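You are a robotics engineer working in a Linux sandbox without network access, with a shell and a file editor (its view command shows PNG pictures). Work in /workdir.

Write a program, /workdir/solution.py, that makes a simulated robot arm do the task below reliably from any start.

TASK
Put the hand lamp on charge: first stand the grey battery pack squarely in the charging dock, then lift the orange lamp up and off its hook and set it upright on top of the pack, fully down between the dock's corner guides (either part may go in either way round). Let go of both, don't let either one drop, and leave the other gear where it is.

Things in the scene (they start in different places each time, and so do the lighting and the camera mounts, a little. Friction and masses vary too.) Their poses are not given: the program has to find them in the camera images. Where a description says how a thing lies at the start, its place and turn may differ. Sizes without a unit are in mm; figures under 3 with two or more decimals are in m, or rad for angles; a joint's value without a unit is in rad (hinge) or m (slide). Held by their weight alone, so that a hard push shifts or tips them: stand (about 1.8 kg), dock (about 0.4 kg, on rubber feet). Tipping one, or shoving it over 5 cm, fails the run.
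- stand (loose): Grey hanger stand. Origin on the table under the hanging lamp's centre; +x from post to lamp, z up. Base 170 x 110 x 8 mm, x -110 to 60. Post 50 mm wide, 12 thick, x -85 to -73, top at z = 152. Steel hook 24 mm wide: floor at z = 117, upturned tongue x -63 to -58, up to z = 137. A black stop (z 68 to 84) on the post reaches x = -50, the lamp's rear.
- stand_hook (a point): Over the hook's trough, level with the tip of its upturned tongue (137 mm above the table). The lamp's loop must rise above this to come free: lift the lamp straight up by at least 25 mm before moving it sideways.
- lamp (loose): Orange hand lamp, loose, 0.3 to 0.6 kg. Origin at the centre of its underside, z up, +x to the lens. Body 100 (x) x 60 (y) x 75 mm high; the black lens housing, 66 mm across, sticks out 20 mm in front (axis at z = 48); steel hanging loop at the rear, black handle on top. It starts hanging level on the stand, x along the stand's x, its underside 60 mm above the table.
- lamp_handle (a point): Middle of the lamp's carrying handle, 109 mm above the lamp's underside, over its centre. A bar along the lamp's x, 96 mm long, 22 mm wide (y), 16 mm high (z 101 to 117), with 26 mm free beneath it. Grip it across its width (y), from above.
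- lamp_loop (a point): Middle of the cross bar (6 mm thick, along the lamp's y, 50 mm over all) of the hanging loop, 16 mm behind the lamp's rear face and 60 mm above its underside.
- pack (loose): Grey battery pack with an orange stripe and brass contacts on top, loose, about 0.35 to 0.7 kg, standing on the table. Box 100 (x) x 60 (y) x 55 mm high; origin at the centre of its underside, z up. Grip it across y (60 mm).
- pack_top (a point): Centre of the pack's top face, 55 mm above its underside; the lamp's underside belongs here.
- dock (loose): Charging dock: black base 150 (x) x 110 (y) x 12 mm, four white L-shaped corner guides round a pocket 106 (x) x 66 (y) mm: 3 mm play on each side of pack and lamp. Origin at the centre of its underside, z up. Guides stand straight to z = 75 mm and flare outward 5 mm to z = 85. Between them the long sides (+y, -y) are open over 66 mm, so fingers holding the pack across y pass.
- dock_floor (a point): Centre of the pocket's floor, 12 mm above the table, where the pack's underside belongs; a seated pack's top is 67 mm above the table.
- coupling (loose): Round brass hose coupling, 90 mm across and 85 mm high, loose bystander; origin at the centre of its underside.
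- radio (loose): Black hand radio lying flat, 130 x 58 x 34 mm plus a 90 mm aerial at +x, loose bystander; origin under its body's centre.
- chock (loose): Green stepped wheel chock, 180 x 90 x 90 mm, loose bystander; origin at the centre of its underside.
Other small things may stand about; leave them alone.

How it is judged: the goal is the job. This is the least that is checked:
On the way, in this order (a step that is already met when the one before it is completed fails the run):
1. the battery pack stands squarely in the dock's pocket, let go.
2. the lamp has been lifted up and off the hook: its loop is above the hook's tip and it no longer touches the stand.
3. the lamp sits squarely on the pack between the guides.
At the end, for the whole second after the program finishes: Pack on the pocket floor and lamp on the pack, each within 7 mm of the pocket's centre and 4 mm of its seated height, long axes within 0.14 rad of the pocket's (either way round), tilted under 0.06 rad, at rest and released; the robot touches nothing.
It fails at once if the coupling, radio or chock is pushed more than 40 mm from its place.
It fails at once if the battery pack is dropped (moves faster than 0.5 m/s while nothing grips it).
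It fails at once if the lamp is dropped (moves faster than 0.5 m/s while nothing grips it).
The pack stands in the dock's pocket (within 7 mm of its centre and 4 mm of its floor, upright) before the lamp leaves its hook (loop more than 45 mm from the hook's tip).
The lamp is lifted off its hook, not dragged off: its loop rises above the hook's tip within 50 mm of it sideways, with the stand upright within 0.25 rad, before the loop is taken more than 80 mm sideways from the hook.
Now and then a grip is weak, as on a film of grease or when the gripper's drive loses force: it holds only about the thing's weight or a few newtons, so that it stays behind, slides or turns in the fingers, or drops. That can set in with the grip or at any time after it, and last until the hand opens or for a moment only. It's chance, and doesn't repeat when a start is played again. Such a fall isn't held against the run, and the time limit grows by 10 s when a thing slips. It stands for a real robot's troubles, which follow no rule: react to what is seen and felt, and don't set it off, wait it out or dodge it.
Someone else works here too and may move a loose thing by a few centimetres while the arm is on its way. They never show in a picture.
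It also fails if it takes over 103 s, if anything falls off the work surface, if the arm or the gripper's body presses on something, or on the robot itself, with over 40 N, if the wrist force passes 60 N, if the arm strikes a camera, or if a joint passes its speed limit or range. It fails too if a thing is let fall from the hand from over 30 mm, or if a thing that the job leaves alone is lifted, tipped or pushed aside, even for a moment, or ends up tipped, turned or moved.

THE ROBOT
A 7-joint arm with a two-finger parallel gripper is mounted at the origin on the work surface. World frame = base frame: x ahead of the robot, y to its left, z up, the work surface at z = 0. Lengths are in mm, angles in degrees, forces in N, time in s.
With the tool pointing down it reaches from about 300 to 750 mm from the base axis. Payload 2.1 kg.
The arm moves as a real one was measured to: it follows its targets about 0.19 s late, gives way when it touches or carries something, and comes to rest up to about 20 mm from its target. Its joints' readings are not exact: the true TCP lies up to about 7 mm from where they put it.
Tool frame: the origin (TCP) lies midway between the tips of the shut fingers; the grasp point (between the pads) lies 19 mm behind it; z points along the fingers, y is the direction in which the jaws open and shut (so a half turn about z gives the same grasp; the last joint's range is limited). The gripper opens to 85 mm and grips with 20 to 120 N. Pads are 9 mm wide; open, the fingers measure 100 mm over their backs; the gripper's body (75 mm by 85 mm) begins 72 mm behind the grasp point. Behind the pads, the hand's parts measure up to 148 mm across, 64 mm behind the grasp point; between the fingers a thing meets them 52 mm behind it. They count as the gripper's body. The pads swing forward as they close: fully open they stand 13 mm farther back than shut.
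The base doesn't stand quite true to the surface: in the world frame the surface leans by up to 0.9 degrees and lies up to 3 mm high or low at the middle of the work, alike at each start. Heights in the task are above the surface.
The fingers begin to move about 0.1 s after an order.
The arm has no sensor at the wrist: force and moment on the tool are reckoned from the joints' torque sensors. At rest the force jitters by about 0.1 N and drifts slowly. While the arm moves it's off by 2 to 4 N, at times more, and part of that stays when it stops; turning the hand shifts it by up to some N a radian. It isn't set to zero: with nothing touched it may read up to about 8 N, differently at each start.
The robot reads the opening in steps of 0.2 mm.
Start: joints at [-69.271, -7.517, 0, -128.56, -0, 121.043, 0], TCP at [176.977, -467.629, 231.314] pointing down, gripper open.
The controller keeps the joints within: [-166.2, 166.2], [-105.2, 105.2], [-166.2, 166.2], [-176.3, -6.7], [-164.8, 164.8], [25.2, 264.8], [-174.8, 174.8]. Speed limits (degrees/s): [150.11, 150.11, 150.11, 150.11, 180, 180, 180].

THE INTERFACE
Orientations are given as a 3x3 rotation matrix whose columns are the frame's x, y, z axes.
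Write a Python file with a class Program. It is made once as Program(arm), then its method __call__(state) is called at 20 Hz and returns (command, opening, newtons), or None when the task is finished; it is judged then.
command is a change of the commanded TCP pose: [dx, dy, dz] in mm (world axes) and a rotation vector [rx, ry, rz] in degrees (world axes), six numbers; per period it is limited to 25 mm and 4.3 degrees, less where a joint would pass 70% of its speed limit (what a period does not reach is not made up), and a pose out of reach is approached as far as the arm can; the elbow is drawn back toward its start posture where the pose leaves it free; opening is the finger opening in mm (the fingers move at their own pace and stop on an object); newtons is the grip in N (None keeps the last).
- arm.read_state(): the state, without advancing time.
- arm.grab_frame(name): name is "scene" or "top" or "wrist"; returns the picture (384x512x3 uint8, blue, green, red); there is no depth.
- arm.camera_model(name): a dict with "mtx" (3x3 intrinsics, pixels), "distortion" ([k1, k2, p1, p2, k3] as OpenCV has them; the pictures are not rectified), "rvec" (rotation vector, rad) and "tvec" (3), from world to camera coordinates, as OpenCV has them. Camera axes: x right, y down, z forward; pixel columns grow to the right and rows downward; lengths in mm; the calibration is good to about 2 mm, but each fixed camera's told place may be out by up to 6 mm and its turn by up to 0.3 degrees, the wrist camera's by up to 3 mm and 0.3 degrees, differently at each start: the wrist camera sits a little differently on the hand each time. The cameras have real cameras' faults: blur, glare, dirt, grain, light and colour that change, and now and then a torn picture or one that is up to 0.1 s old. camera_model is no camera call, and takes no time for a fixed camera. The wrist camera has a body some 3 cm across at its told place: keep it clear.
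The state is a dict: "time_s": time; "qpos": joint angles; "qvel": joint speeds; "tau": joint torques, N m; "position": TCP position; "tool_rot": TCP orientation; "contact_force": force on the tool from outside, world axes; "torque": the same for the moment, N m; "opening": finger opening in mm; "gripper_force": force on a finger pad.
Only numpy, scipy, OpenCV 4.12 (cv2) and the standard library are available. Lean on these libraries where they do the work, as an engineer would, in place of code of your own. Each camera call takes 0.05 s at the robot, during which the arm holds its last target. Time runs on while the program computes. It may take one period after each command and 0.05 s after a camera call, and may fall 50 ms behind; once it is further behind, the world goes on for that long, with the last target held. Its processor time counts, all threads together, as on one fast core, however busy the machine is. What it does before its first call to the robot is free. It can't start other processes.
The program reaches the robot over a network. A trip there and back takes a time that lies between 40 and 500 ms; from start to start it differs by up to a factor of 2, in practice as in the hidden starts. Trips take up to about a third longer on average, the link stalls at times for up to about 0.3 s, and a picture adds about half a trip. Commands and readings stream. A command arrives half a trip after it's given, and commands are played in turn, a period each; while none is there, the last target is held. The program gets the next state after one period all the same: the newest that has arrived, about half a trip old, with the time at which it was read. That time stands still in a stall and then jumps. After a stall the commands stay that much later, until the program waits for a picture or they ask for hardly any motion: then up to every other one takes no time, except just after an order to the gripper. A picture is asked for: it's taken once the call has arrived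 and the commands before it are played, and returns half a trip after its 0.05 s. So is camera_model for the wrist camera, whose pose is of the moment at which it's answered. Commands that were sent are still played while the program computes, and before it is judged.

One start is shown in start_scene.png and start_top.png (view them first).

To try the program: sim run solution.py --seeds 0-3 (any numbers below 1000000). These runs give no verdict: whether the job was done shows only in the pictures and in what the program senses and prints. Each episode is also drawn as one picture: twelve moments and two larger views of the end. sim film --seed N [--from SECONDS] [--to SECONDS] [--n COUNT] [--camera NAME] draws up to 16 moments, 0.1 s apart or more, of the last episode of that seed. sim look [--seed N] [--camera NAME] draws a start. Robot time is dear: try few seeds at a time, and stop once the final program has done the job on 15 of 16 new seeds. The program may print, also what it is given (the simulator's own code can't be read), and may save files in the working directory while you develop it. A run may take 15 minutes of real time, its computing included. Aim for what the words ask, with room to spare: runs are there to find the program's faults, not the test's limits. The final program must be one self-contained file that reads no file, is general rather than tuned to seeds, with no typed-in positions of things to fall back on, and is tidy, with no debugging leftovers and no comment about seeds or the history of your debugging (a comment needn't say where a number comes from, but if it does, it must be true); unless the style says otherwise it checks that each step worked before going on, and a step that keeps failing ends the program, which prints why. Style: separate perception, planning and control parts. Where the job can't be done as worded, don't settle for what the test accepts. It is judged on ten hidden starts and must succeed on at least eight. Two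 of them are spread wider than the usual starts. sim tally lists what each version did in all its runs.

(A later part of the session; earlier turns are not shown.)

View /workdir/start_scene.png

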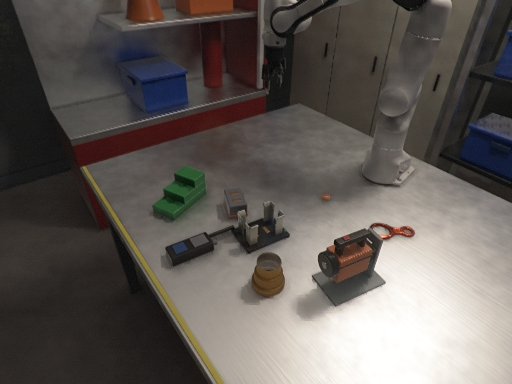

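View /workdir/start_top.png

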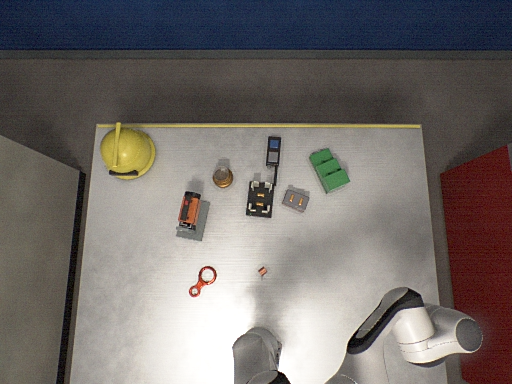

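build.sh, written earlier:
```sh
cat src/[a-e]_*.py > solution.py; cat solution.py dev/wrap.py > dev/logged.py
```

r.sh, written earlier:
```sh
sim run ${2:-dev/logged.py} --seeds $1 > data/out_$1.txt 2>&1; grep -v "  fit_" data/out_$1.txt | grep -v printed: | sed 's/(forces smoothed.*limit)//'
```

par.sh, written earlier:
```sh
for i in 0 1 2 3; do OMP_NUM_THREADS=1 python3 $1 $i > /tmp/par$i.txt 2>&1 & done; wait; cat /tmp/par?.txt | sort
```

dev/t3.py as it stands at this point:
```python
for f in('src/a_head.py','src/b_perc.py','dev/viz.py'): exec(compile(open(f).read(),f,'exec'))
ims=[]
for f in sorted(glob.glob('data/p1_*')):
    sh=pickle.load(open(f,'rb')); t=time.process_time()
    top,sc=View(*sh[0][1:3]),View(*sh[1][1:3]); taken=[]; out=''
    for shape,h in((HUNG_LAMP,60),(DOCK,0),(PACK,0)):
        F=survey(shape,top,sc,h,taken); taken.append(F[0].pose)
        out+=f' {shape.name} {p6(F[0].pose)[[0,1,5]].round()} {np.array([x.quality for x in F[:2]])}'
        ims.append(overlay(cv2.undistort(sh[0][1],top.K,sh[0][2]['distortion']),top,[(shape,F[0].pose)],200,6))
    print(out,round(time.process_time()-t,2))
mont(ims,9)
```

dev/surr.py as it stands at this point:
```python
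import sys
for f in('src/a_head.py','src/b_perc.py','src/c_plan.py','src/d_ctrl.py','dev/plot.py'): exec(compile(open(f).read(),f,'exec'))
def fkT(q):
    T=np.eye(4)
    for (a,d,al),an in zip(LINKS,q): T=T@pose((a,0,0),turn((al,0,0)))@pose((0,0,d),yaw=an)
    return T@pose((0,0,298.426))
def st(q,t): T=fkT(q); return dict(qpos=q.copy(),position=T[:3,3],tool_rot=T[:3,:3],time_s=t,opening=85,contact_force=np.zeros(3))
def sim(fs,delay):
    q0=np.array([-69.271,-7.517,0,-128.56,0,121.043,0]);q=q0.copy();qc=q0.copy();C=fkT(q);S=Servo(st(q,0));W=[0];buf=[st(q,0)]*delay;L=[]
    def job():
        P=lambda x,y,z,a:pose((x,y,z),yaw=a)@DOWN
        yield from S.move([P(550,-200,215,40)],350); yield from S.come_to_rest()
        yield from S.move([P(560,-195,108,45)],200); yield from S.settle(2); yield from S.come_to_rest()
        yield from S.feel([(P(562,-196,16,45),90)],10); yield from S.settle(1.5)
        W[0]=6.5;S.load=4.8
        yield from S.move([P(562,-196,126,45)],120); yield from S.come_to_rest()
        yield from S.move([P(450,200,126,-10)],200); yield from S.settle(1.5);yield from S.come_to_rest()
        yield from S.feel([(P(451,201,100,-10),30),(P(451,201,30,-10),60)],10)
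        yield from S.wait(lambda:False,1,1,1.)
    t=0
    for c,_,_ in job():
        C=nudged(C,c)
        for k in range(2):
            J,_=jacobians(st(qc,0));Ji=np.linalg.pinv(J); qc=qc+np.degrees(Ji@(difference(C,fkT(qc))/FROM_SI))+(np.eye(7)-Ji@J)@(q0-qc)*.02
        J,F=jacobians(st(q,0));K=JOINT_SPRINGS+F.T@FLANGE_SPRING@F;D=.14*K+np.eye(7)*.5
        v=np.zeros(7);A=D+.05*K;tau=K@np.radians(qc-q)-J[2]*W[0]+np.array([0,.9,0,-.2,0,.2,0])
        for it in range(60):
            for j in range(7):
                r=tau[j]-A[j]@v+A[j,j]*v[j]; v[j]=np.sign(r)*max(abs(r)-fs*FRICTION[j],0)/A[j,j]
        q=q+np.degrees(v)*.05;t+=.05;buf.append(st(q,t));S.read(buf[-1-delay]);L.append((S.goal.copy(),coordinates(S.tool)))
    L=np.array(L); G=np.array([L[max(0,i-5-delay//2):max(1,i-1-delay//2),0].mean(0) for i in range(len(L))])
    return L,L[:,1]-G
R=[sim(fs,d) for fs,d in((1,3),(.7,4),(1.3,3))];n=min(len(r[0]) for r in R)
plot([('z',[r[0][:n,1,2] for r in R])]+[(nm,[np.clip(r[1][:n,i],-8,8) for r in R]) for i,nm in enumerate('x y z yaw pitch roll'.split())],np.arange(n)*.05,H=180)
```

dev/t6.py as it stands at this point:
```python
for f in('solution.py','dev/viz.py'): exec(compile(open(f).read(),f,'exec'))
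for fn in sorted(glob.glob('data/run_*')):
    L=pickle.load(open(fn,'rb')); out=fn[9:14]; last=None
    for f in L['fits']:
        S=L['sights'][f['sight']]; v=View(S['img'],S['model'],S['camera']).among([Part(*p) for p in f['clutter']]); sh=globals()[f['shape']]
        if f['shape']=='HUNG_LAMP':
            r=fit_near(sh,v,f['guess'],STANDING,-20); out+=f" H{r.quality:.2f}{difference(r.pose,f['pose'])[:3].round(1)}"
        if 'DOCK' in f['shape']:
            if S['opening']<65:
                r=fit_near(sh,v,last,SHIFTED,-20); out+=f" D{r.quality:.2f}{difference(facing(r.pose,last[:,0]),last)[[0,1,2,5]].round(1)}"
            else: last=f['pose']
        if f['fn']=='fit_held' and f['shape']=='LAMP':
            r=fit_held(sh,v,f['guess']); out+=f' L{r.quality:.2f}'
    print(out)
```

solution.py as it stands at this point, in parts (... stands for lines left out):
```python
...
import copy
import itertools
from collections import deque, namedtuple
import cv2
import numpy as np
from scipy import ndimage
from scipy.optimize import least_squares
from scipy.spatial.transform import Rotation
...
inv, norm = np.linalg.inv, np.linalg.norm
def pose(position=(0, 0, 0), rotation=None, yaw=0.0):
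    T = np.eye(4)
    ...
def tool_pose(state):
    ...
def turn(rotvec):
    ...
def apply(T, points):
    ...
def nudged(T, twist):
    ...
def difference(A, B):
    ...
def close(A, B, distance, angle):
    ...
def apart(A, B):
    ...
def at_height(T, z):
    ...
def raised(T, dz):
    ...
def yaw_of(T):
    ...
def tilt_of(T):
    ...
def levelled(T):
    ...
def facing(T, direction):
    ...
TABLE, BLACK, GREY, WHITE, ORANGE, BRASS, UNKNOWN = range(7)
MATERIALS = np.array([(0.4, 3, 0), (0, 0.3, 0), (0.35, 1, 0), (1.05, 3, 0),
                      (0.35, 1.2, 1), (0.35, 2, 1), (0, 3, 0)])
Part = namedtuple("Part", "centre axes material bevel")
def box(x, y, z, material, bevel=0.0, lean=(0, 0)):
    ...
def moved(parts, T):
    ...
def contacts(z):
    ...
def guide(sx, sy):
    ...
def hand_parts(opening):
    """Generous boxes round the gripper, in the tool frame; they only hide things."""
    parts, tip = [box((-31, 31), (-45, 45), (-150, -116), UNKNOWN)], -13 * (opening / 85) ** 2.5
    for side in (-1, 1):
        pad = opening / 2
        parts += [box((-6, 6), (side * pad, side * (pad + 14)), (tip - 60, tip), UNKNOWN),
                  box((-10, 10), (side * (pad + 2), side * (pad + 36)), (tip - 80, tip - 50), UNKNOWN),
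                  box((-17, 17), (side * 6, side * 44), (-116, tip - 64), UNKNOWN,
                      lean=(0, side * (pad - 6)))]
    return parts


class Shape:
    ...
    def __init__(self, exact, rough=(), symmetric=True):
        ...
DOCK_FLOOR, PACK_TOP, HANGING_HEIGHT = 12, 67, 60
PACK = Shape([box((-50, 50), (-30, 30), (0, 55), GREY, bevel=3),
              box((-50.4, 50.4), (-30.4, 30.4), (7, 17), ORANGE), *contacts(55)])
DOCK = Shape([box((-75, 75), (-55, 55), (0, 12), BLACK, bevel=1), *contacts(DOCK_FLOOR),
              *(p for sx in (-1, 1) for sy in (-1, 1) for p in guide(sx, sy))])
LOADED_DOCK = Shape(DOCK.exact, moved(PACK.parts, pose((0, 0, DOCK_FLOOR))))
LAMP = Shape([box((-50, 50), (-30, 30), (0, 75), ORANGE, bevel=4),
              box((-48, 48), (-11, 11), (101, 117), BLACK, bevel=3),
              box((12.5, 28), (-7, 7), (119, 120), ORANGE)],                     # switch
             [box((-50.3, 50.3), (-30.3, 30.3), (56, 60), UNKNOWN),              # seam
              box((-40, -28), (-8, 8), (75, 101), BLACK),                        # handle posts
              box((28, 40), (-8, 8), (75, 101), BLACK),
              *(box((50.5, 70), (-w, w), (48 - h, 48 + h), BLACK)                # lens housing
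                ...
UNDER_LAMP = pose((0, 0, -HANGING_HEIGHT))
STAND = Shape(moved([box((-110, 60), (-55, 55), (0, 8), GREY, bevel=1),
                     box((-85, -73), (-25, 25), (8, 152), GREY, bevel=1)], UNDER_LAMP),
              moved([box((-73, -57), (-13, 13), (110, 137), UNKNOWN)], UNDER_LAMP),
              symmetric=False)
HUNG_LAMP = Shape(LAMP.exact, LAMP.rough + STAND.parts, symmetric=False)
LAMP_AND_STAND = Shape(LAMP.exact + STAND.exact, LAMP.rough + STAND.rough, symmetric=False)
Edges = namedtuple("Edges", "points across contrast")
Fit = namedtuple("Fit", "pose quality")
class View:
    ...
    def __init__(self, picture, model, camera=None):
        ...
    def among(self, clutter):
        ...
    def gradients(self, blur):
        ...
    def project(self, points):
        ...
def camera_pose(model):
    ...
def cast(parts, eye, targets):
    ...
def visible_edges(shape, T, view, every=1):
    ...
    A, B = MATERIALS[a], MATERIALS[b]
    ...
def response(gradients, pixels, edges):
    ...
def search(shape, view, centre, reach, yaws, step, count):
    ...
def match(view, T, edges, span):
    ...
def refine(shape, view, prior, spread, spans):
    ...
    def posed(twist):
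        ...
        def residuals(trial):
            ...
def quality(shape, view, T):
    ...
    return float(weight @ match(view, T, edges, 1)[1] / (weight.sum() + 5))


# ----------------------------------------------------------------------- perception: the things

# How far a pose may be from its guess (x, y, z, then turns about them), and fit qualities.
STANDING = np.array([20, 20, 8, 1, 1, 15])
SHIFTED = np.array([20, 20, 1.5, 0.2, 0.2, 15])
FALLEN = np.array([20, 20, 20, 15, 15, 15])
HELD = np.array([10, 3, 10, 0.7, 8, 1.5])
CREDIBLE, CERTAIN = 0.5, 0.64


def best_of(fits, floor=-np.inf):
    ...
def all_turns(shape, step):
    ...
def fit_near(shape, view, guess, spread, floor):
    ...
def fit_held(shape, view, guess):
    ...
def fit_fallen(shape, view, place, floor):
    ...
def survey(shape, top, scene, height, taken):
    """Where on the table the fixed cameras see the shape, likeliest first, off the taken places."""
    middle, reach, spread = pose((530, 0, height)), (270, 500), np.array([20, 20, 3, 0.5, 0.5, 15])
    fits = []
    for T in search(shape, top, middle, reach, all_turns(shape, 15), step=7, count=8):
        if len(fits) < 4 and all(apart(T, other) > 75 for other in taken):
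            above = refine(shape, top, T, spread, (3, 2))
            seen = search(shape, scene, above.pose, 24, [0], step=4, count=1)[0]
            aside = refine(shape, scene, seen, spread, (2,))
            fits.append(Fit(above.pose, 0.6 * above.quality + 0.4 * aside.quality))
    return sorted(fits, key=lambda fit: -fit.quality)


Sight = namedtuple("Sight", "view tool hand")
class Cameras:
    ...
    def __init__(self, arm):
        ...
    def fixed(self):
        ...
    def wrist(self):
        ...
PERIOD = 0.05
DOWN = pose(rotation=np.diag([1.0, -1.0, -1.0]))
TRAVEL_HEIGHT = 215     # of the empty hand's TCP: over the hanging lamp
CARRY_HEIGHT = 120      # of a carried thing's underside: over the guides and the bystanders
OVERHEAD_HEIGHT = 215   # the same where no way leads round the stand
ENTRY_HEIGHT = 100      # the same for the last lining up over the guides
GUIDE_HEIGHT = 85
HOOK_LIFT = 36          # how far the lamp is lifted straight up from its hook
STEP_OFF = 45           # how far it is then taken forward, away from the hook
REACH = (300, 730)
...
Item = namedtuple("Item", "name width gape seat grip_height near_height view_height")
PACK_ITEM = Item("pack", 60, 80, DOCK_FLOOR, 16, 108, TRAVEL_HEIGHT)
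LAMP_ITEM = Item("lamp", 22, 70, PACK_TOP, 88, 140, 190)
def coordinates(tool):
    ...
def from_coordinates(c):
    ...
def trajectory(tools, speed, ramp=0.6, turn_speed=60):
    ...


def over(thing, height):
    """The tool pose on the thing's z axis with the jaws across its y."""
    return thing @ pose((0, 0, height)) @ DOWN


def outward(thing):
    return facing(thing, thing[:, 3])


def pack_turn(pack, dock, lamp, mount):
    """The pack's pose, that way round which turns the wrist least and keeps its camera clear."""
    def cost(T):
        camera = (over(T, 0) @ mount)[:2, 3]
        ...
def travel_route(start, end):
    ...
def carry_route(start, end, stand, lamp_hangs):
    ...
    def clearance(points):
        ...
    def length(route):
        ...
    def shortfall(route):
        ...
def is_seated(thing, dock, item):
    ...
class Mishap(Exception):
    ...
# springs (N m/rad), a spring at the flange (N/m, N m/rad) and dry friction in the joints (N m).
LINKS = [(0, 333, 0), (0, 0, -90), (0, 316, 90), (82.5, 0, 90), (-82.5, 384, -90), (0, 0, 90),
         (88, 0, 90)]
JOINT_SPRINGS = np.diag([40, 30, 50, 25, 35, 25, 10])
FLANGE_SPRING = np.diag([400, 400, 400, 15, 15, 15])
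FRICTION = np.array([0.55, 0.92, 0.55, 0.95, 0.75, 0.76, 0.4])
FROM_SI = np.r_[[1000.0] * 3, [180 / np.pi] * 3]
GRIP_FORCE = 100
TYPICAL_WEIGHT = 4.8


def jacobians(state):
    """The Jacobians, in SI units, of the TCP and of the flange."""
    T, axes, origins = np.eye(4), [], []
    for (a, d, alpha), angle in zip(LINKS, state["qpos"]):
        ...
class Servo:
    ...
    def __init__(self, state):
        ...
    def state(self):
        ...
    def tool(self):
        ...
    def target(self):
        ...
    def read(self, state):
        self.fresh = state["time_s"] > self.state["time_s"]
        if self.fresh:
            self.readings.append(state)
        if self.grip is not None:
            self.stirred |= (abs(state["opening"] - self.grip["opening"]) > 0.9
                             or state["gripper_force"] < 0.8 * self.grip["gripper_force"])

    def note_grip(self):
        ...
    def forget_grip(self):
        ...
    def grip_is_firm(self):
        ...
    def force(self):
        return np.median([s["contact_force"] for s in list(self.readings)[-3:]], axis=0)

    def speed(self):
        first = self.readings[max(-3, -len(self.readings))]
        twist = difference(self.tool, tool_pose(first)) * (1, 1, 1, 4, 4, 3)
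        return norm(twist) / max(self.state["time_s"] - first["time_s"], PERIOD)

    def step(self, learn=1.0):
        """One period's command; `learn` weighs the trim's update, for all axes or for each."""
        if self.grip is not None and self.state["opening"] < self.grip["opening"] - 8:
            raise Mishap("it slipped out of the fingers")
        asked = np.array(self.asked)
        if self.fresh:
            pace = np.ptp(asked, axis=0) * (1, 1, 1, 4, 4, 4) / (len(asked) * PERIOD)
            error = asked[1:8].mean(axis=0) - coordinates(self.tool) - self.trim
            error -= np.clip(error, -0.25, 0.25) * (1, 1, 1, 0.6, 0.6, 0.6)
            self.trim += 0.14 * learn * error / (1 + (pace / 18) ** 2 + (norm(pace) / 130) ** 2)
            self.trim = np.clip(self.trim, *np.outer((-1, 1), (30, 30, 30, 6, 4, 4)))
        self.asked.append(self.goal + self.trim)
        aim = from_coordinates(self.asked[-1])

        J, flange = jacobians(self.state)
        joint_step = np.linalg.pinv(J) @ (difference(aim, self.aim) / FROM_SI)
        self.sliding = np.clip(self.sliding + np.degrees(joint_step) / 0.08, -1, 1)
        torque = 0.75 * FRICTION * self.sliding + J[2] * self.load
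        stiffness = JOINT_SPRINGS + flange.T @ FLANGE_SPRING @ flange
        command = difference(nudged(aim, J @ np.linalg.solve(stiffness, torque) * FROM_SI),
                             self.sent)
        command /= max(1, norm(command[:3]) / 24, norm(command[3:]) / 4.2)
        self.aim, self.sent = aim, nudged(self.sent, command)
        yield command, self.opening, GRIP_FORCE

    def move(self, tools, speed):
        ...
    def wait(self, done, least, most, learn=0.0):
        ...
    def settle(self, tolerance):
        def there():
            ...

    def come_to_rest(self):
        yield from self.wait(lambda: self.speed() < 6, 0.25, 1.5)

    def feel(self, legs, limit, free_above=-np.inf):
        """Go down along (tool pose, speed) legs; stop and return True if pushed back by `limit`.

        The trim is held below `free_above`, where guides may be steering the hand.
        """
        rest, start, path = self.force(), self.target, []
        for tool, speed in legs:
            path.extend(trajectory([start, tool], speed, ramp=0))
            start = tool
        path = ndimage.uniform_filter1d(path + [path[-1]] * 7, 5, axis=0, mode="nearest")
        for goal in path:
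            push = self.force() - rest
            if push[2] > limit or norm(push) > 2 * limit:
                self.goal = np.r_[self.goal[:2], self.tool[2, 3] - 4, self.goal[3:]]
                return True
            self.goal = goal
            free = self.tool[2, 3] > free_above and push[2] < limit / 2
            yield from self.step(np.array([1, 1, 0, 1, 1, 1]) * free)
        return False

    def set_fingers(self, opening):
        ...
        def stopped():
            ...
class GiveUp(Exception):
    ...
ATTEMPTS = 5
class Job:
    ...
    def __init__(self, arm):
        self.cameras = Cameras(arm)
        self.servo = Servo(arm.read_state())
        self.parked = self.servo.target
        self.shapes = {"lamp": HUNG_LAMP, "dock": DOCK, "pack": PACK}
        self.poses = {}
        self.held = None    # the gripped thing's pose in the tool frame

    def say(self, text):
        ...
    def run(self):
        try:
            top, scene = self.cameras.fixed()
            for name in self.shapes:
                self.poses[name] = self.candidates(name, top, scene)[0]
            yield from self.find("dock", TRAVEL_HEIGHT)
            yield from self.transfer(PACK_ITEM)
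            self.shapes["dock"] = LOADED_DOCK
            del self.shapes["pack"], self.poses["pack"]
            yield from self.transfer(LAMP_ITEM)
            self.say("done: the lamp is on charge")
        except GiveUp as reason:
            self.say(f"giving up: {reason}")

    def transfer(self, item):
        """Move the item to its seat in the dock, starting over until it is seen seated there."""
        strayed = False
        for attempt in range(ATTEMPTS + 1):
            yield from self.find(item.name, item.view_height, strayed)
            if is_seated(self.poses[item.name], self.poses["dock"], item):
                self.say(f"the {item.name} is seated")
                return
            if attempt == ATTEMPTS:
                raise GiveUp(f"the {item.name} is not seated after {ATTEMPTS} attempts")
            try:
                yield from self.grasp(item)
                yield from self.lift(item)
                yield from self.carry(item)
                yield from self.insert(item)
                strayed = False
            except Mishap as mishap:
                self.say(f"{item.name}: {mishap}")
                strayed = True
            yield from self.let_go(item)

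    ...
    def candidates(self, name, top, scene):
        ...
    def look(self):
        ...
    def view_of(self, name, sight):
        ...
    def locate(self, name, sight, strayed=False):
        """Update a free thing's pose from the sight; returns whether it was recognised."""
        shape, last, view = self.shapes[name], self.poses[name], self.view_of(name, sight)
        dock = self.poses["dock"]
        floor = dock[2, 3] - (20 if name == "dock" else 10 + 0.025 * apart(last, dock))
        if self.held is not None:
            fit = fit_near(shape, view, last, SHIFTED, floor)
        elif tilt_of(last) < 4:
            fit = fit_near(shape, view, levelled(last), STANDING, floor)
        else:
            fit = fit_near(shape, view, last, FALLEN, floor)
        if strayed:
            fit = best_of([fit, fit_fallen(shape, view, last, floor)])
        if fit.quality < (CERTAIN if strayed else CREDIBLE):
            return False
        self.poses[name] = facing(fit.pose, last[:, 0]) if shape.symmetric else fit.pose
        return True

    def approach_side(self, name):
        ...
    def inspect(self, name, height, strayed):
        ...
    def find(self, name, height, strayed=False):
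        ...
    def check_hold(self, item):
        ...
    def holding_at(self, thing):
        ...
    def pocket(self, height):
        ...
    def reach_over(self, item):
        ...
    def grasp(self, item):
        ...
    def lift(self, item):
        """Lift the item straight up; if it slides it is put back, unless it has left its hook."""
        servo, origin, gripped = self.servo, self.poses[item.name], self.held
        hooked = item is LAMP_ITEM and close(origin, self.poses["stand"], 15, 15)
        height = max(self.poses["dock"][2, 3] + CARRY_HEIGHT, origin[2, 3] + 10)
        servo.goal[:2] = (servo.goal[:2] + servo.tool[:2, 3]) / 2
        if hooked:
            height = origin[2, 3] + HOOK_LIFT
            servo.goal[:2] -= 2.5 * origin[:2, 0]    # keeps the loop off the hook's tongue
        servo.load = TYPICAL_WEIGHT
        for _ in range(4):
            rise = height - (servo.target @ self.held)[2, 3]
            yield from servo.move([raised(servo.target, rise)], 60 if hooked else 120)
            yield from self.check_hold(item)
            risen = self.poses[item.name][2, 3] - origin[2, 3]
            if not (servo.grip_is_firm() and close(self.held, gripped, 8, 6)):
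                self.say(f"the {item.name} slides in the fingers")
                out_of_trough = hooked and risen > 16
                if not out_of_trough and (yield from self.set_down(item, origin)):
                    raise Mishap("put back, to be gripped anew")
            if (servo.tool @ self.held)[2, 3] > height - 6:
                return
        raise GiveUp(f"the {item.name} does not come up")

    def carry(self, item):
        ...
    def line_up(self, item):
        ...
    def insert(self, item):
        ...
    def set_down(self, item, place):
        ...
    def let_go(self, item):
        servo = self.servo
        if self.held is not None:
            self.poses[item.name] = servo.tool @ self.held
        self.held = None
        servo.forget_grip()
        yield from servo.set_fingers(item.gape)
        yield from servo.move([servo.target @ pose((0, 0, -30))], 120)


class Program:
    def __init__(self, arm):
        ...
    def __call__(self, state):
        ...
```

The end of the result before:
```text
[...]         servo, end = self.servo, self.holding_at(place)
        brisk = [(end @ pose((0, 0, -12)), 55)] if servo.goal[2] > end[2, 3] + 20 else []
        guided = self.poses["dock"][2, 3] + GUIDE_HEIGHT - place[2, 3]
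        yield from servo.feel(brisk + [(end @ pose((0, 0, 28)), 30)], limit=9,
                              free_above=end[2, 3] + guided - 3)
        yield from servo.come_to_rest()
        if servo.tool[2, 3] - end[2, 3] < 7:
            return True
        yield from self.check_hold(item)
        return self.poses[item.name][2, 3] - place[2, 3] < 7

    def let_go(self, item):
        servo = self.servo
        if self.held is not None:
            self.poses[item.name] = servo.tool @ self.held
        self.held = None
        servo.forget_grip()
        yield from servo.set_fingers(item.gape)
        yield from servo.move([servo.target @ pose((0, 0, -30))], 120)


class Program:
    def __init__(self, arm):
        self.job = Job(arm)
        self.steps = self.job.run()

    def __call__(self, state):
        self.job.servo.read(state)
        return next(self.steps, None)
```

```bash
cd /workdir; python3 - <<'E'
exec(open('dev/ed.py').read())
edit('src/b_perc.py',("SHIFTED = np.array([20, 20, 1.5, 0.2, 0.2, 15])","SHIFTED = np.array([20, 20, 1.0, 0.06, 0.06, 15])"),
("(270, 500), np","(270, 520), np"),
('''                  box((-10, 10), (side * (pad + 2), side * (pad + 36)), (tip - 80, tip - 50), UNKNOWN),
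''','''                  box((-10, 10), (side * (pad + 2), side * (pad + 36)), (tip - 80, tip - 50),
                      UNKNOWN),
'''),
('''    """Generous boxes round the gripper, in the tool frame; they only hide things."""''','''    """Boxes round the gripper's palm, fingers and links, in the tool frame; they hide things."""'''))
edit('src/d_ctrl.py',
('''        asked = np.array(self.asked)
        if self.fresh:
            pace = np.ptp(asked, axis=0) * (1, 1, 1, 4, 4, 4) / (len(asked) * PERIOD)
            error = asked[1:8].mean(axis=0) - coordinates(self.tool) - self.trim
            error -= np.clip(error, -0.25, 0.25) * (1, 1, 1, 0.6, 0.6, 0.6)
            self.trim += 0.14 * learn * error / (1 + (pace / 18) ** 2 + (norm(pace) / 130) ** 2)
            self.trim = np.clip(self.trim, *np.outer((-1, 1), (30, 30, 30, 6, 4, 4)))
        self.asked.append(self.goal + self.trim)
        aim = from_coordinates(self.asked[-1])

        J, flange = jacobians(self.state)
        joint_step = np.linalg.pinv(J) @ (difference(aim, self.aim) / FROM_SI)
        self.sliding = np.clip(self.sliding + np.degrees(joint_step) / 0.08, -1, 1)
        torque = 0.75 * FRICTION * self.sliding + J[2] * self.load
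        stiffness = JOINT_SPRINGS + flange.T @ FLANGE_SPRING @ flange
        command = difference(nudged(aim, J @ np.linalg.solve(stiffness, torque) * FROM_SI),
                             self.sent)
''','''        if self.fresh:
            self.update_trim(learn)
        self.asked.append(self.goal + self.trim)
        aim = from_coordinates(self.asked[-1])
        command = difference(nudged(aim, self.offset_for(aim)), self.sent)
'''),
('''    def step(self, learn=1.0):''','''    def update_trim(self, learn):
        """Learn from the miss, but little on fast axes, where the lag's variation swamps it."""
        asked = np.array(self.asked)
        pace = np.ptp(asked, axis=0) * (1, 1, 1, 4, 4, 4) / (len(asked) * PERIOD)
        error = asked[1:8].mean(axis=0) - coordinates(self.tool) - self.trim
        error -= np.clip(error, -0.25, 0.25) * (1, 1, 1, 0.6, 0.6, 0.6)
        self.trim += 0.14 * learn * error / (1 + (pace / 18) ** 2 + (norm(pace) / 130) ** 2)
        self.trim = np.clip(self.trim, -TRIM_LIMIT, TRIM_LIMIT)

    def offset_for(self, aim):
        """The twist beyond the aim that bears the load and most of the joints' friction."""
        J, flange = jacobians(self.state)
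        joint_step = np.linalg.pinv(J) @ (difference(aim, self.aim) / FROM_SI)
        self.sliding = np.clip(self.sliding + np.degrees(joint_step) / 0.08, -1, 1)
        torque = 0.75 * FRICTION * self.sliding + J[2] * self.load
        stiffness = JOINT_SPRINGS + flange.T @ FLANGE_SPRING @ flange
        return J @ np.linalg.solve(stiffness, torque) * FROM_SI

    def step(self, learn=1.0):'''),
("GRIP_FORCE = 100\n","TRIM_LIMIT = np.array([30, 30, 30, 6, 4, 4])\nGRIP_FORCE = 100\n"),
("The trim is held below `free_above`, where guides may be steering the hand.","Below the height `free_above`, where guides may steer the hand, the trim is not updated."))
edit('src/e_job.py',("-= 2.5 * origin","-= 1.5 * origin"),
("        if self.held is not None:\n            fit = fit_near(shape, view, last, SHIFTED","        if name == \"dock\" and self.dock_measured:\n            fit = fit_near(shape, view, last, SHIFTED"),
("        self.held = None    # the gripped thing's pose in the tool frame\n","        self.held = None            # the gripped thing's pose in the tool frame\n        self.dock_measured = False  # once it is, its height and lean are taken to stay\n"),
('''            yield from self.find("dock", TRAVEL_HEIGHT)
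''','''            yield from self.find("dock", TRAVEL_HEIGHT)
            self.dock_measured = True
'''),
('''                self.say(f"the {item.name} is seated")
''','''                offset = (inv(self.poses["dock"]) @ self.poses[item.name])[:3, 3]
                self.say("the {} is seated, {:.1f}, {:.1f} mm off the pocket's centre at a height "
                         "of {:.1f} mm".format(item.name, *offset))
'''))
edit('src/c_plan.py',('def outward(thing):\n','def outward(thing):\n    """The pose that way round in which its x points away from the arm\'s base."""\n'))
E
sh build.sh; awk 'length>100{print FILENAME": "FNR}' solution.py; cat > dev/t9.py <<'E'
import sys
for f in('solution.py','dev/viz.py'): exec(compile(open(f).read(),f,'exec'))
for fn in sorted(glob.glob('data/run_*'))[int(sys.argv[1])::4]:
    L=pickle.load(open(fn,'rb')); first=None; out=fn[9:-4].ljust(6)
    for f in L['fits']:
        if 'DOCK' not in f['shape']: continue
        S=L['sights'][f['sight']]; v=View(S['img'],S['model'],S['camera']).among([Part(*p) for p in f['clutter']]); sh=globals()[f['shape']]
        if first is None: r=fit_near(sh,v,f['guess'],STANDING,-25); first=last=r.pose; out+=f' {r.quality:.2f} tilt{r.pose[:2,2]*57.3}'; continue
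        r=fit_near(sh,v,last,SHIFTED,-25); last=r.pose; out+=f" {r.quality:.2f}{difference(last,first)[:3].round(1)}"
    print(out)
E
sh par.sh dev/t9.py; OMP_NUM_THREADS=1 python3 dev/t3.py 2>&1 | tail -1; sed -n '1,/-- planning/p' solution.py | sed -n '70,420p'
```

```text
000    0.97 tilt[-1.47  0.79] 0.88[-1.5  0.9  0.3] 0.95[-0.2 -0.5  0.2] 0.91[-0.4  0.  -0.2] 0.94[-0.6  0.5 -0.1] 0.94[ 0.4 -1.  -0.3]
001    0.95 tilt[-0.97  1.28] 0.88[1.  2.5 1. ] 0.92[-0.   0.4  0.2] 0.95[0.1 1.2 0.5] 0.93[0.1 0.1 0.1]
12969  0.95 tilt[-0.97  0.41] 0.86[0.2 3.2 0.1] 0.88[-0.7  1.2  0.1] 0.87[-1.   0.1 -0. ] 0.86[-0.8  1.3 -0.2] 0.94[ 0.1  0.1 -0.8]
22174  0.85 tilt[-1.21  0.72] 0.86[-1.5  0.7  0.5] 0.82[1.6 2.5 0.8] 0.90[2.4 1.8 0.8] 0.88[2.9 1.9 0.4] 0.95[2.2 1.7 0.5] 0.82[3.1 2.  0.4] 0.92[ 2.3  1.  -0.1]
26383  0.95 tilt[-1.26  0.62] 0.86[-1.6  0.8  0.5] 0.94[ 0.1 -0.1  0.1] 0.93[ 0.3  0.  -0.8] 0.89[ 0.6 -0.5 -0.9]
28848  0.91 tilt[-1.13  0.66] 0.81[-1.3  0.6  0.2] 0.91[-1.3 -0.1  0.7] 0.80[-1.   0.7  0.6] 0.84[-0.  -0.6  0.8]
3359   0.96 tilt[-0.97  0.67] 0.85[-0.9  1.7  0.6] 0.97[-0.1  0.7 -0.1] 0.91[-0.4  1.4 -0.1] 0.93[ 0.2  0.3 -0.2]
36573  0.87 tilt[-0.99  0.72] 0.72[-2.2  0.9  0.1] 0.84[-0.3  0.3 -0.5] 0.66[-0.6  0.5 -0. ] 0.69[-0.4  0.2 -0.1] 0.88[-0.3  1.  -0.9] 0.77[-0.3  0.  -1.4]
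36794  0.97 tilt[-0.64  1.01] 0.95[ 3.4 -5.1  0. ] 0.92[ 0.1 -0.8 -0. ] 0.81[ 1.2 -2.1  0.3] 0.93[ 0.8 -3.2 -0.2] 0.78[ 1.1 -3.2 -0.9] 0.95[ 0.8 -4.  -1. ]
40010  0.96 tilt[-1.18  0.94]
49336  0.94 tilt[-1.17  1.12] 0.89[-0.7  1.1  0.7] 0.86[-0.4  1.9  1. ] 0.88[-0.2 -0.4  0.7] 0.90[ 0.1  0.2 -0.1] 0.93[ 0.1  0.4 -0.3] 0.90[-0.  -1.1 -0.4]
54740  0.95 tilt[-0.96  0.39] 0.86[-0.9  1.4 -0. ] 0.88[-0.3  0.3 -0.5] 0.85[ 0.3  0.4 -1. ] 0.90[ 0.5 -0.2 -1.3]
57861  0.91 tilt[-1.16  0.63] 0.82[-1.6  0.7  0.2] 0.84[-0.1 -0.8  0.6] 0.81[-0.2 -0.1  0.1] 0.82[ 0.2 -1.4  0.2]
61048  0.84 tilt[-1.08  0.65] 0.85[-1.6  1.3 -1.5] 0.82[-0.7  0.  -0.9] 0.93[-0.4  0.4 -1.6] 0.96[ 0.4 -0.4 -2.7]
61777  0.96 tilt[-1.15  0.94] 0.82[-1.2  1.2  0.7] 0.95[-0.3 -0.7  0.1] 0.93[-0.1 -0.1 -0.2] 0.96[ 0.1 -1.3  0.2]
65208  0.81 tilt[-1.07  0.81] 0.82[-0.5  2.5 -0.1] 0.76[-0.2  0.4 -1. ] 0.86[ 0.2  1.1 -0.9] 0.88[ 0.1 -0.1 -1.5]
AttributeError: 'Shape' object has no attribute 'name'

def yaw_of(T):
    return np.degrees(np.arctan2(T[1, 0], T[0, 0]))


def tilt_of(T):
    return np.degrees(np.arccos(np.clip(T[2, 2], -1, 1)))


def levelled(T):
    return pose(T[:3, 3], yaw=yaw_of(T))


def facing(T, direction):
    """T or T half turned about its z, whichever has its x nearer to the direction."""
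    return T if T[:2, 0] @ direction[:2] >= 0 else T @ pose(yaw=180)


# ---------------------------------------------------------------------------- perception: models

# A material is (least brightness, most brightness, redness). Edges against UNKNOWN are not used.
TABLE, BLACK, GREY, WHITE, ORANGE, BRASS, UNKNOWN = range(7)
MATERIALS = np.array([(0.4, 3, 0), (0, 0.3, 0), (0.35, 1, 0), (1.05, 3, 0),
                      (0.35, 1.2, 1), (0.35, 2, 1), (0, 3, 0)])

Part = namedtuple("Part", "centre axes material bevel")


def box(x, y, z, material, bevel=0.0, lean=(0, 0)):
    """A box between the given limits, its top shifted by `lean` against its bottom."""
    limits = np.array([x, y, z], float)
    axes = np.diag(np.ptp(limits, axis=1) / 2)
    axes[:2, 2] = np.divide(lean, 2)
    return Part(limits.mean(axis=1) + np.r_[axes[:2, 2], 0], axes, material, bevel)


def moved(parts, T):
    return [p._replace(centre=apply(T, p.centre), axes=T[:3, :3] @ p.axes) for p in parts]


def contacts(z):
    return [box((x - 6, x + 6), (-15, 15), (z, z + 0.4), BRASS) for x in (-20, 20)]


def guide(sx, sy):
    """The dock's corner guide on the given sides: two walls, each with a flared lip."""
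    end = np.multiply(sx, (53, 57)), np.multiply(sy, (13, 36))
    side = np.multiply(sx, (33, 57)), np.multiply(sy, (33, 37))
    return [box(*end, (12, 75), WHITE), box(*end, (75, 85), WHITE, lean=(5 * sx, 0)),
            box(*side, (12, 75), WHITE), box(*side, (75, 85), WHITE, lean=(0, 5 * sy))]


def hand_parts(opening):
    """Boxes round the gripper's palm, fingers and links, in the tool frame; they hide things."""
    parts, tip = [box((-31, 31), (-45, 45), (-150, -116), UNKNOWN)], -13 * (opening / 85) ** 2.5
    for side in (-1, 1):
        pad = opening / 2
        parts += [box((-6, 6), (side * pad, side * (pad + 14)), (tip - 60, tip), UNKNOWN),
                  box((-10, 10), (side * (pad + 2), side * (pad + 36)), (tip - 80, tip - 50),
                      UNKNOWN),
                  box((-17, 17), (side * 6, side * 44), (-116, tip - 64), UNKNOWN,
                      lean=(0, side * (pad - 6)))]
    return parts


class Shape:
    """A thing's boxes, with points spread along the edges of those that are known exactly."""

    def __init__(self, exact, rough=(), symmetric=True):
        self.exact, self.rough, self.symmetric = exact, list(rough), symmetric
        self.parts = self.exact + self.rough
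        rows = []
        for part in exact:
            faces = inv(part.axes)
            faces /= norm(faces, axis=1, keepdims=True)
            for i, sj, sk in itertools.product(range(3), (-1, 1), (-1, 1)):
                j, k = (i + 1) % 3, (i + 2) % 3
                half = norm(part.axes[:, i])
                middle = part.centre + sj * part.axes[:, j] + sk * part.axes[:, k]
                count = int((half - part.bevel) / (1.5 if part.material == BRASS else 2.5))
                for u in (2 * np.arange(count) + 1) / max(count, 1) - 1:
                    along = part.axes[:, i] / half
                    rows.append(np.r_[middle + u * (half - part.bevel) * along, along,
                                      sj * faces[j], sk * faces[k], part.bevel])
        self.points, self.along, self.face_a, self.face_b, self.bevel = np.split(
            np.array(rows), [3, 6, 9, 12], axis=1)


DOCK_FLOOR, PACK_TOP, HANGING_HEIGHT = 12, 67, 60

PACK = Shape([box((-50, 50), (-30, 30), (0, 55), GREY, bevel=3),
              box((-50.4, 50.4), (-30.4, 30.4), (7, 17), ORANGE), *contacts(55)])
DOCK = Shape([box((-75, 75), (-55, 55), (0, 12), BLACK, bevel=1), *contacts(DOCK_FLOOR),
              *(p for sx in (-1, 1) for sy in (-1, 1) for p in guide(sx, sy))])
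LOADED_DOCK = Shape(DOCK.exact, moved(PACK.parts, pose((0, 0, DOCK_FLOOR))))
LAMP = Shape([box((-50, 50), (-30, 30), (0, 75), ORANGE, bevel=4),
              box((-48, 48), (-11, 11), (101, 117), BLACK, bevel=3),
              box((12.5, 28), (-7, 7), (119, 120), ORANGE)],                     # switch
             [box((-50.3, 50.3), (-30.3, 30.3), (56, 60), UNKNOWN),              # seam
              box((-40, -28), (-8, 8), (75, 101), BLACK),                        # handle posts
              box((28, 40), (-8, 8), (75, 101), BLACK),
              *(box((50.5, 70), (-w, w), (48 - h, 48 + h), BLACK)                # lens housing
                for w, h in ((32, 12), (24, 24), (12, 32))),
              box((-70, -62), (-26, 26), (56, 64), UNKNOWN),                     # loop
              box((-70, -50), (-26, -18), (56, 64), UNKNOWN),
              box((-70, -50), (18, 26), (56, 64), UNKNOWN)], symmetric=False)

# The stand is described in the frame of the lamp that hangs on it.
UNDER_LAMP = pose((0, 0, -HANGING_HEIGHT))
STAND = Shape(moved([box((-110, 60), (-55, 55), (0, 8), GREY, bevel=1),
                     box((-85, -73), (-25, 25), (8, 152), GREY, bevel=1)], UNDER_LAMP),
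              moved([box((-73, -57), (-13, 13), (110, 137), UNKNOWN)], UNDER_LAMP),
              symmetric=False)
HUNG_LAMP = Shape(LAMP.exact, LAMP.rough + STAND.parts, symmetric=False)
LAMP_AND_STAND = Shape(LAMP.exact + STAND.exact, LAMP.rough + STAND.rough, symmetric=False)


# --------------------------------------------------------------------------- perception: fitting

Edges = namedtuple("Edges", "points across contrast")
Fit = namedtuple("Fit", "pose quality")


class View:
    """A picture as brightness and redness, with its camera and the parts that may hide things."""

    def __init__(self, picture, model, camera=None):
        self.K = np.asarray(model["mtx"], float)
        self.camera = camera_pose(model) if camera is None else camera
        self.from_world, self.clutter = inv(self.camera), []
        if np.any(model["distortion"]):
            picture = cv2.undistort(picture, self.K, np.asarray(model["distortion"], float))
        bgr = picture.astype(np.float32)
        level = np.median(bgr[60:260:4, 100:420:4], axis=(0, 1)) + 1
        blue, green, red = cv2.split(bgr / level.astype(np.float32))
        self.features = cv2.merge([(blue + green + red) / 3, red - blue])
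        self.size = np.array(picture.shape[1::-1])
        self._gradients = {}

    def among(self, clutter):
        view = copy.copy(self)
        view.clutter = clutter
        return view

    def gradients(self, blur):
        """Brightness x, y and redness x, y slopes, in units of a just credible edge's."""
        if blur not in self._gradients:
            smooth = cv2.GaussianBlur(self.features, (0, 0), blur)
            dx, dy = (cv2.Sobel(smooth, cv2.CV_32F, *d, scale=1 / 8) for d in ((1, 0), (0, 1)))
            noise = np.median(np.abs(dx[::4, ::4])) + np.median(np.abs(dy[::4, ::4]))
            floor = 1.5 * noise + (0.01 + 0.02 * cv2.blur(smooth[..., 0], (9, 9))) / blur
            slopes = dx[..., 0], dy[..., 0], dx[..., 1], dy[..., 1]
            self._gradients[blur] = cv2.merge([s / floor for s in slopes])
        return self._gradients[blur]

    def project(self, points):
        p = apply(self.from_world, points) @ self.K.T
        return p[..., :2] / p[..., 2:]


def camera_pose(model):
    rotation = cv2.Rodrigues(np.asarray(model["rvec"], float))[0]
    return inv(pose(np.ravel(model["tvec"]), rotation))


def cast(parts, eye, targets):
    """For each ray from the eye, the first material hit and where (1 is at the target)."""
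    to_unit = inv(np.array([p.axes for p in parts]))
    start = np.einsum("mij,mj->im", to_unit, eye - np.array([p.centre for p in parts]))[..., None]
    step = (to_unit.transpose(1, 0, 2) @ (targets - eye).T + 1e-12).astype(np.float32)
    middle, half = -start.astype(np.float32) / step, 1 / np.abs(step)
    enter, leave = (middle - half).max(axis=0), (middle + half).min(axis=0)
    enter[(enter > leave) | (enter < 0)] = np.inf
    reach = enter.min(axis=0)
    material = np.array([p.material for p in parts])[enter.argmin(axis=0)]
    return np.where(np.isfinite(reach), material, TABLE), reach


def visible_edges(shape, T, view, every=1):
    """The shape's edge points that part two materials in the view, in the shape's frame."""
    eye = apply(inv(T), view.camera[:3, 3])
    rays = shape.points - eye
    front = ((rays * shape.face_a).sum(1) < 0) | ((rays * shape.face_b).sum(1) < 0)
    pick = np.flatnonzero(front)[::every]
    points, rays, along = shape.points[pick], rays[pick], shape.along[pick]
    depth = norm(rays, axis=1, keepdims=True)
    side = np.cross(along, rays)
    side /= norm(side, axis=1, keepdims=True) + 1e-9
    offsets = np.array([0, -0.2, 0.2, -1.5, 1.5])[:, None, None] * side * depth / view.K[0, 0]
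    material, reach = cast(shape.parts + moved(view.clutter, inv(T)), eye,
                           (points + offsets).reshape(-1, 3))
    _, a, b, beyond_a, beyond_b = material.reshape(5, -1)
    keep = ((reach[:len(pick)] > 1 - 1 / depth[:, 0]) & (a != b) & (a == beyond_a)
            & (b == beyond_b) & (a != UNKNOWN) & (b != UNKNOWN))

    # A rounded edge's outline lies inside the sharp box's.
    on_a, on_b = ((side * f[pick]).sum(1, keepdims=True) for f in (shape.face_a, shape.face_b))
    inset = shape.bevel[pick] * (on_a * on_b > 0) * (np.abs(on_a + on_b) - 1)
    points = points - side * np.sign(on_a + on_b) * inset

    pixels = view.project(apply(T, points))
    keep &= np.all((pixels > 4) & (pixels < view.size - 5), axis=1)
    tangent = view.project(apply(T, points + along)) - pixels
    across = tangent[:, ::-1] * (1, -1)
    across *= np.sign(((view.project(apply(T, points + side)) - pixels) * across).sum(1))[:, None]
    across /= norm(across, axis=1, keepdims=True) + 1e-9
    A, B = MATERIALS[a], MATERIALS[b]
    contrast = np.c_[1.0 * (B[:, 0] > A[:, 1]) - (A[:, 0] > B[:, 1]), B[:, 2] - A[:, 2]]
    contrast /= np.maximum(norm(contrast, axis=1, keepdims=True), 1)
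    return Edges(points[keep], across[keep], contrast[keep])


def response(gradients, pixels, edges):
    """Slope across each edge, in the sense its materials call for, at pixels[edge, trial]."""
    g = cv2.remap(gradients, pixels.astype(np.float32), None, cv2.INTER_LINEAR)
    either_way = ~edges.contrast.any(axis=1)
    contrast = np.where(either_way[:, None], (0.5, 0), edges.contrast)
    weights = (contrast[:, :, None] * edges.across[:, None, :]).reshape(-1, 4, 1)
    slope = (g @ weights.astype(np.float32))[..., 0]
    slope[either_way] = np.abs(slope[either_way])
    return slope


def search(shape, view, centre, reach, yaws, step, count):
    """The best few poses on a grid of shifts (up to reach in x, y) and turns about the centre."""
    axes = [np.arange(-(r // step), r // step + 1) * step for r in np.broadcast_to(reach, 2)]
    shifts = np.stack(np.meshgrid(*axes, [0], indexing="ij"), axis=-1).reshape(-1, 3)
    pixel = norm(centre[:3, 3] - view.camera[:3, 3]) / view.K[0, 0]
    g = view.gradients(float(np.clip(round(0.5 * step / pixel), 1, 4)))
    g = g / np.sqrt(1 + cv2.transform(g * g, np.ones((1, 4))))[..., None]
    to_picture = (view.K @ view.from_world[:3]).astype(np.float32)
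    shifted = to_picture[:, :3] @ shifts.T.astype(np.float32)
    scores = np.zeros((len(yaws), len(shifts)))
    for i, yaw in enumerate(yaws):
        T = nudged(centre, (0, 0, 0, 0, 0, yaw))
        edges = visible_edges(shape, T, view, every=2 if step < 5 else 3)
        if len(edges.points) > 5:
            base = apply(to_picture, apply(T, edges.points)).T.astype(np.float32)
            u, v, w = base[:, :, None] + shifted[:, None, :]
            scores[i] = response(g, cv2.merge([u / w, v / w]), edges).mean(axis=0)
    best = scores.max(axis=0).reshape(len(axes[0]), -1)
    peaks = np.flatnonzero(best == ndimage.maximum_filter(best, 5))
    peaks = peaks[np.argsort(-best.flat[peaks])[:count]]
    return [nudged(centre, np.r_[shifts[k], 0, 0, yaws[scores[:, k].argmax()]]) for k in peaks]


def match(view, T, edges, span):
    """Where, within span pixels across each edge, the picture has one, and if it has."""
    trials = np.arange(-span - 0.5, span + 1, 0.5)
    pixels = view.project(apply(T, edges.points))
    slope = response(view.gradients(0.8),
                     pixels[:, None] + trials[:, None] * edges.across[:, None], edges)
    before, here, after = slope[:, :-2], slope[:, 1:-1], slope[:, 2:]
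    merit = np.where((here >= before) & (here > after) & (here > 0.7), here, 0)
    merit = np.sqrt(merit) * np.exp(-0.5 * (trials[1:-1] / span) ** 2)
    best = np.arange(len(pixels)), merit.argmax(axis=1)
    bend = np.minimum(before[best] - 2 * here[best] + after[best], -1e-6)
    offset = trials[1:-1][best[1]] + 0.25 * (before[best] - after[best]) / bend
    return pixels + offset[:, None] * edges.across, merit[best] > 0


def refine(shape, view, prior, spread, spans):
    """Pull the shape's edges onto the picture's; `spread` is the prior's doubt in its own axes."""
    def posed(twist):
        return prior @ pose(twist[:3], turn(twist[3:]))

    twist = np.zeros(6)
    for span in spans:
        edges = visible_edges(shape, posed(twist), view)
        if len(edges.points) < 15:
            return Fit(prior, 0.0)
        pixels, found = match(view, posed(twist), edges, span)
        points, across, pixels = edges.points[found], edges.across[found], pixels[found]

        def residuals(trial):
            miss = view.project(apply(posed(trial), points)) - pixels
            r = (miss * across).sum(axis=1) / (0.4 + 0.12 * span)
            return np.r_[np.sign(r) * np.sqrt(np.log1p(r * r) * 100 / len(found)), trial / spread]

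        twist = least_squares(residuals, twist, method="lm", x_scale=1.0, ftol=1e-3, xtol=1e-3,
                              max_nfev=60).x
    return Fit(posed(twist), quality(shape, view, posed(twist)))


def quality(shape, view, T):
    """The share of the shape's visible edge points that the picture confirms."""
    edges = visible_edges(shape, T, view)
    if not len(edges.points):
        return 0.0
    weight = np.where(edges.contrast.any(axis=1), 1, 0.4)
    return float(weight @ match(view, T, edges, 1)[1] / (weight.sum() + 5))


# ----------------------------------------------------------------------- perception: the things

# How far a pose may be from its guess (x, y, z, then turns about them), and fit qualities.
STANDING = np.array([20, 20, 8, 1, 1, 15])
SHIFTED = np.array([20, 20, 1.0, 0.06, 0.06, 15])
FALLEN = np.array([20, 20, 20, 15, 15, 15])
HELD = np.array([10, 3, 10, 0.7, 8, 1.5])
CREDIBLE, CERTAIN = 0.5, 0.64


def best_of(fits, floor=-np.inf):
    """The best of the fits; one that lies below the floor counts for nothing."""
    fits = [Fit(fit.pose, fit.quality * (fit.pose[2, 3] > floor)) for fit in fits]
    return max(fits, key=lambda fit: fit.quality)


def all_turns(shape, step):
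    return np.arange(0, 180 if shape.symmetric else 360, step)


def fit_near(shape, view, guess, spread, floor):
    """The best fit in a wrist view within a few centimetres of the guess."""
    rough = search(shape, view, guess, 68, range(-30, 31, 5), step=4, count=2)
    starts = [search(shape, view, T, 14, range(-6, 7, 2), step=2, count=1)[0]
              for T in [guess, *rough]]
    return best_of((refine(shape, view, T, spread, (5, 3, 2)) for T in starts), floor)


def fit_held(shape, view, guess):
    """The fit of a thing between the pads, where it can slide and pivot about the jaws' axis."""
    fit = refine(shape, view, guess, HELD, (8, 4, 2, 2))
    if fit.quality > CERTAIN and close(fit.pose, guess, 3, 2):
        return fit
    guesses = [raised(guess, -drop) @ pose(rotation=turn((0, pitch, 0)))
               for drop in (0, 10, 22) for pitch in (-20, -8, 0, 8, 20)]
    starts = [search(shape, view, T, 36, [0], step=3, count=1)[0] for T in guesses]
    rough = best_of(refine(shape, view, T, HELD, (6,)) for T in starts)
    return best_of([fit, refine(shape, view, rough.pose, HELD, (6, 3, 2))])


def fit_fallen(shape, view, place, floor):
    """The fit of a thing that came down near the place, at any turn, perhaps on something."""
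    starts = [T for height in (10, 40, 75)
              for T in search(shape, view, at_height(levelled(place), floor + height), 120,
                              all_turns(shape, 10), step=6, count=2)]
    rough = [refine(shape, view, T, FALLEN, (10, 7, 4)) for T in starts]
    return best_of((refine(shape, view, fit.pose, FALLEN, (5, 3, 2)) for fit in rough), floor)


def survey(shape, top, scene, height, taken):
    """Where on the table the fixed cameras see the shape, likeliest first, off the taken places."""
    middle, reach, spread = pose((530, 0, height)), (270, 520), np.array([20, 20, 3, 0.5, 0.5, 15])
    fits = []
    for T in search(shape, top, middle, reach, all_turns(shape, 15), step=7, count=8):
        if len(fits) < 4 and all(apart(T, other) > 75 for other in taken):
            above = refine(shape, top, T, spread, (3, 2))
            seen = search(shape, scene, above.pose, 24, [0], step=4, count=1)[0]
            aside = refine(shape, scene, seen, spread, (2,))
```

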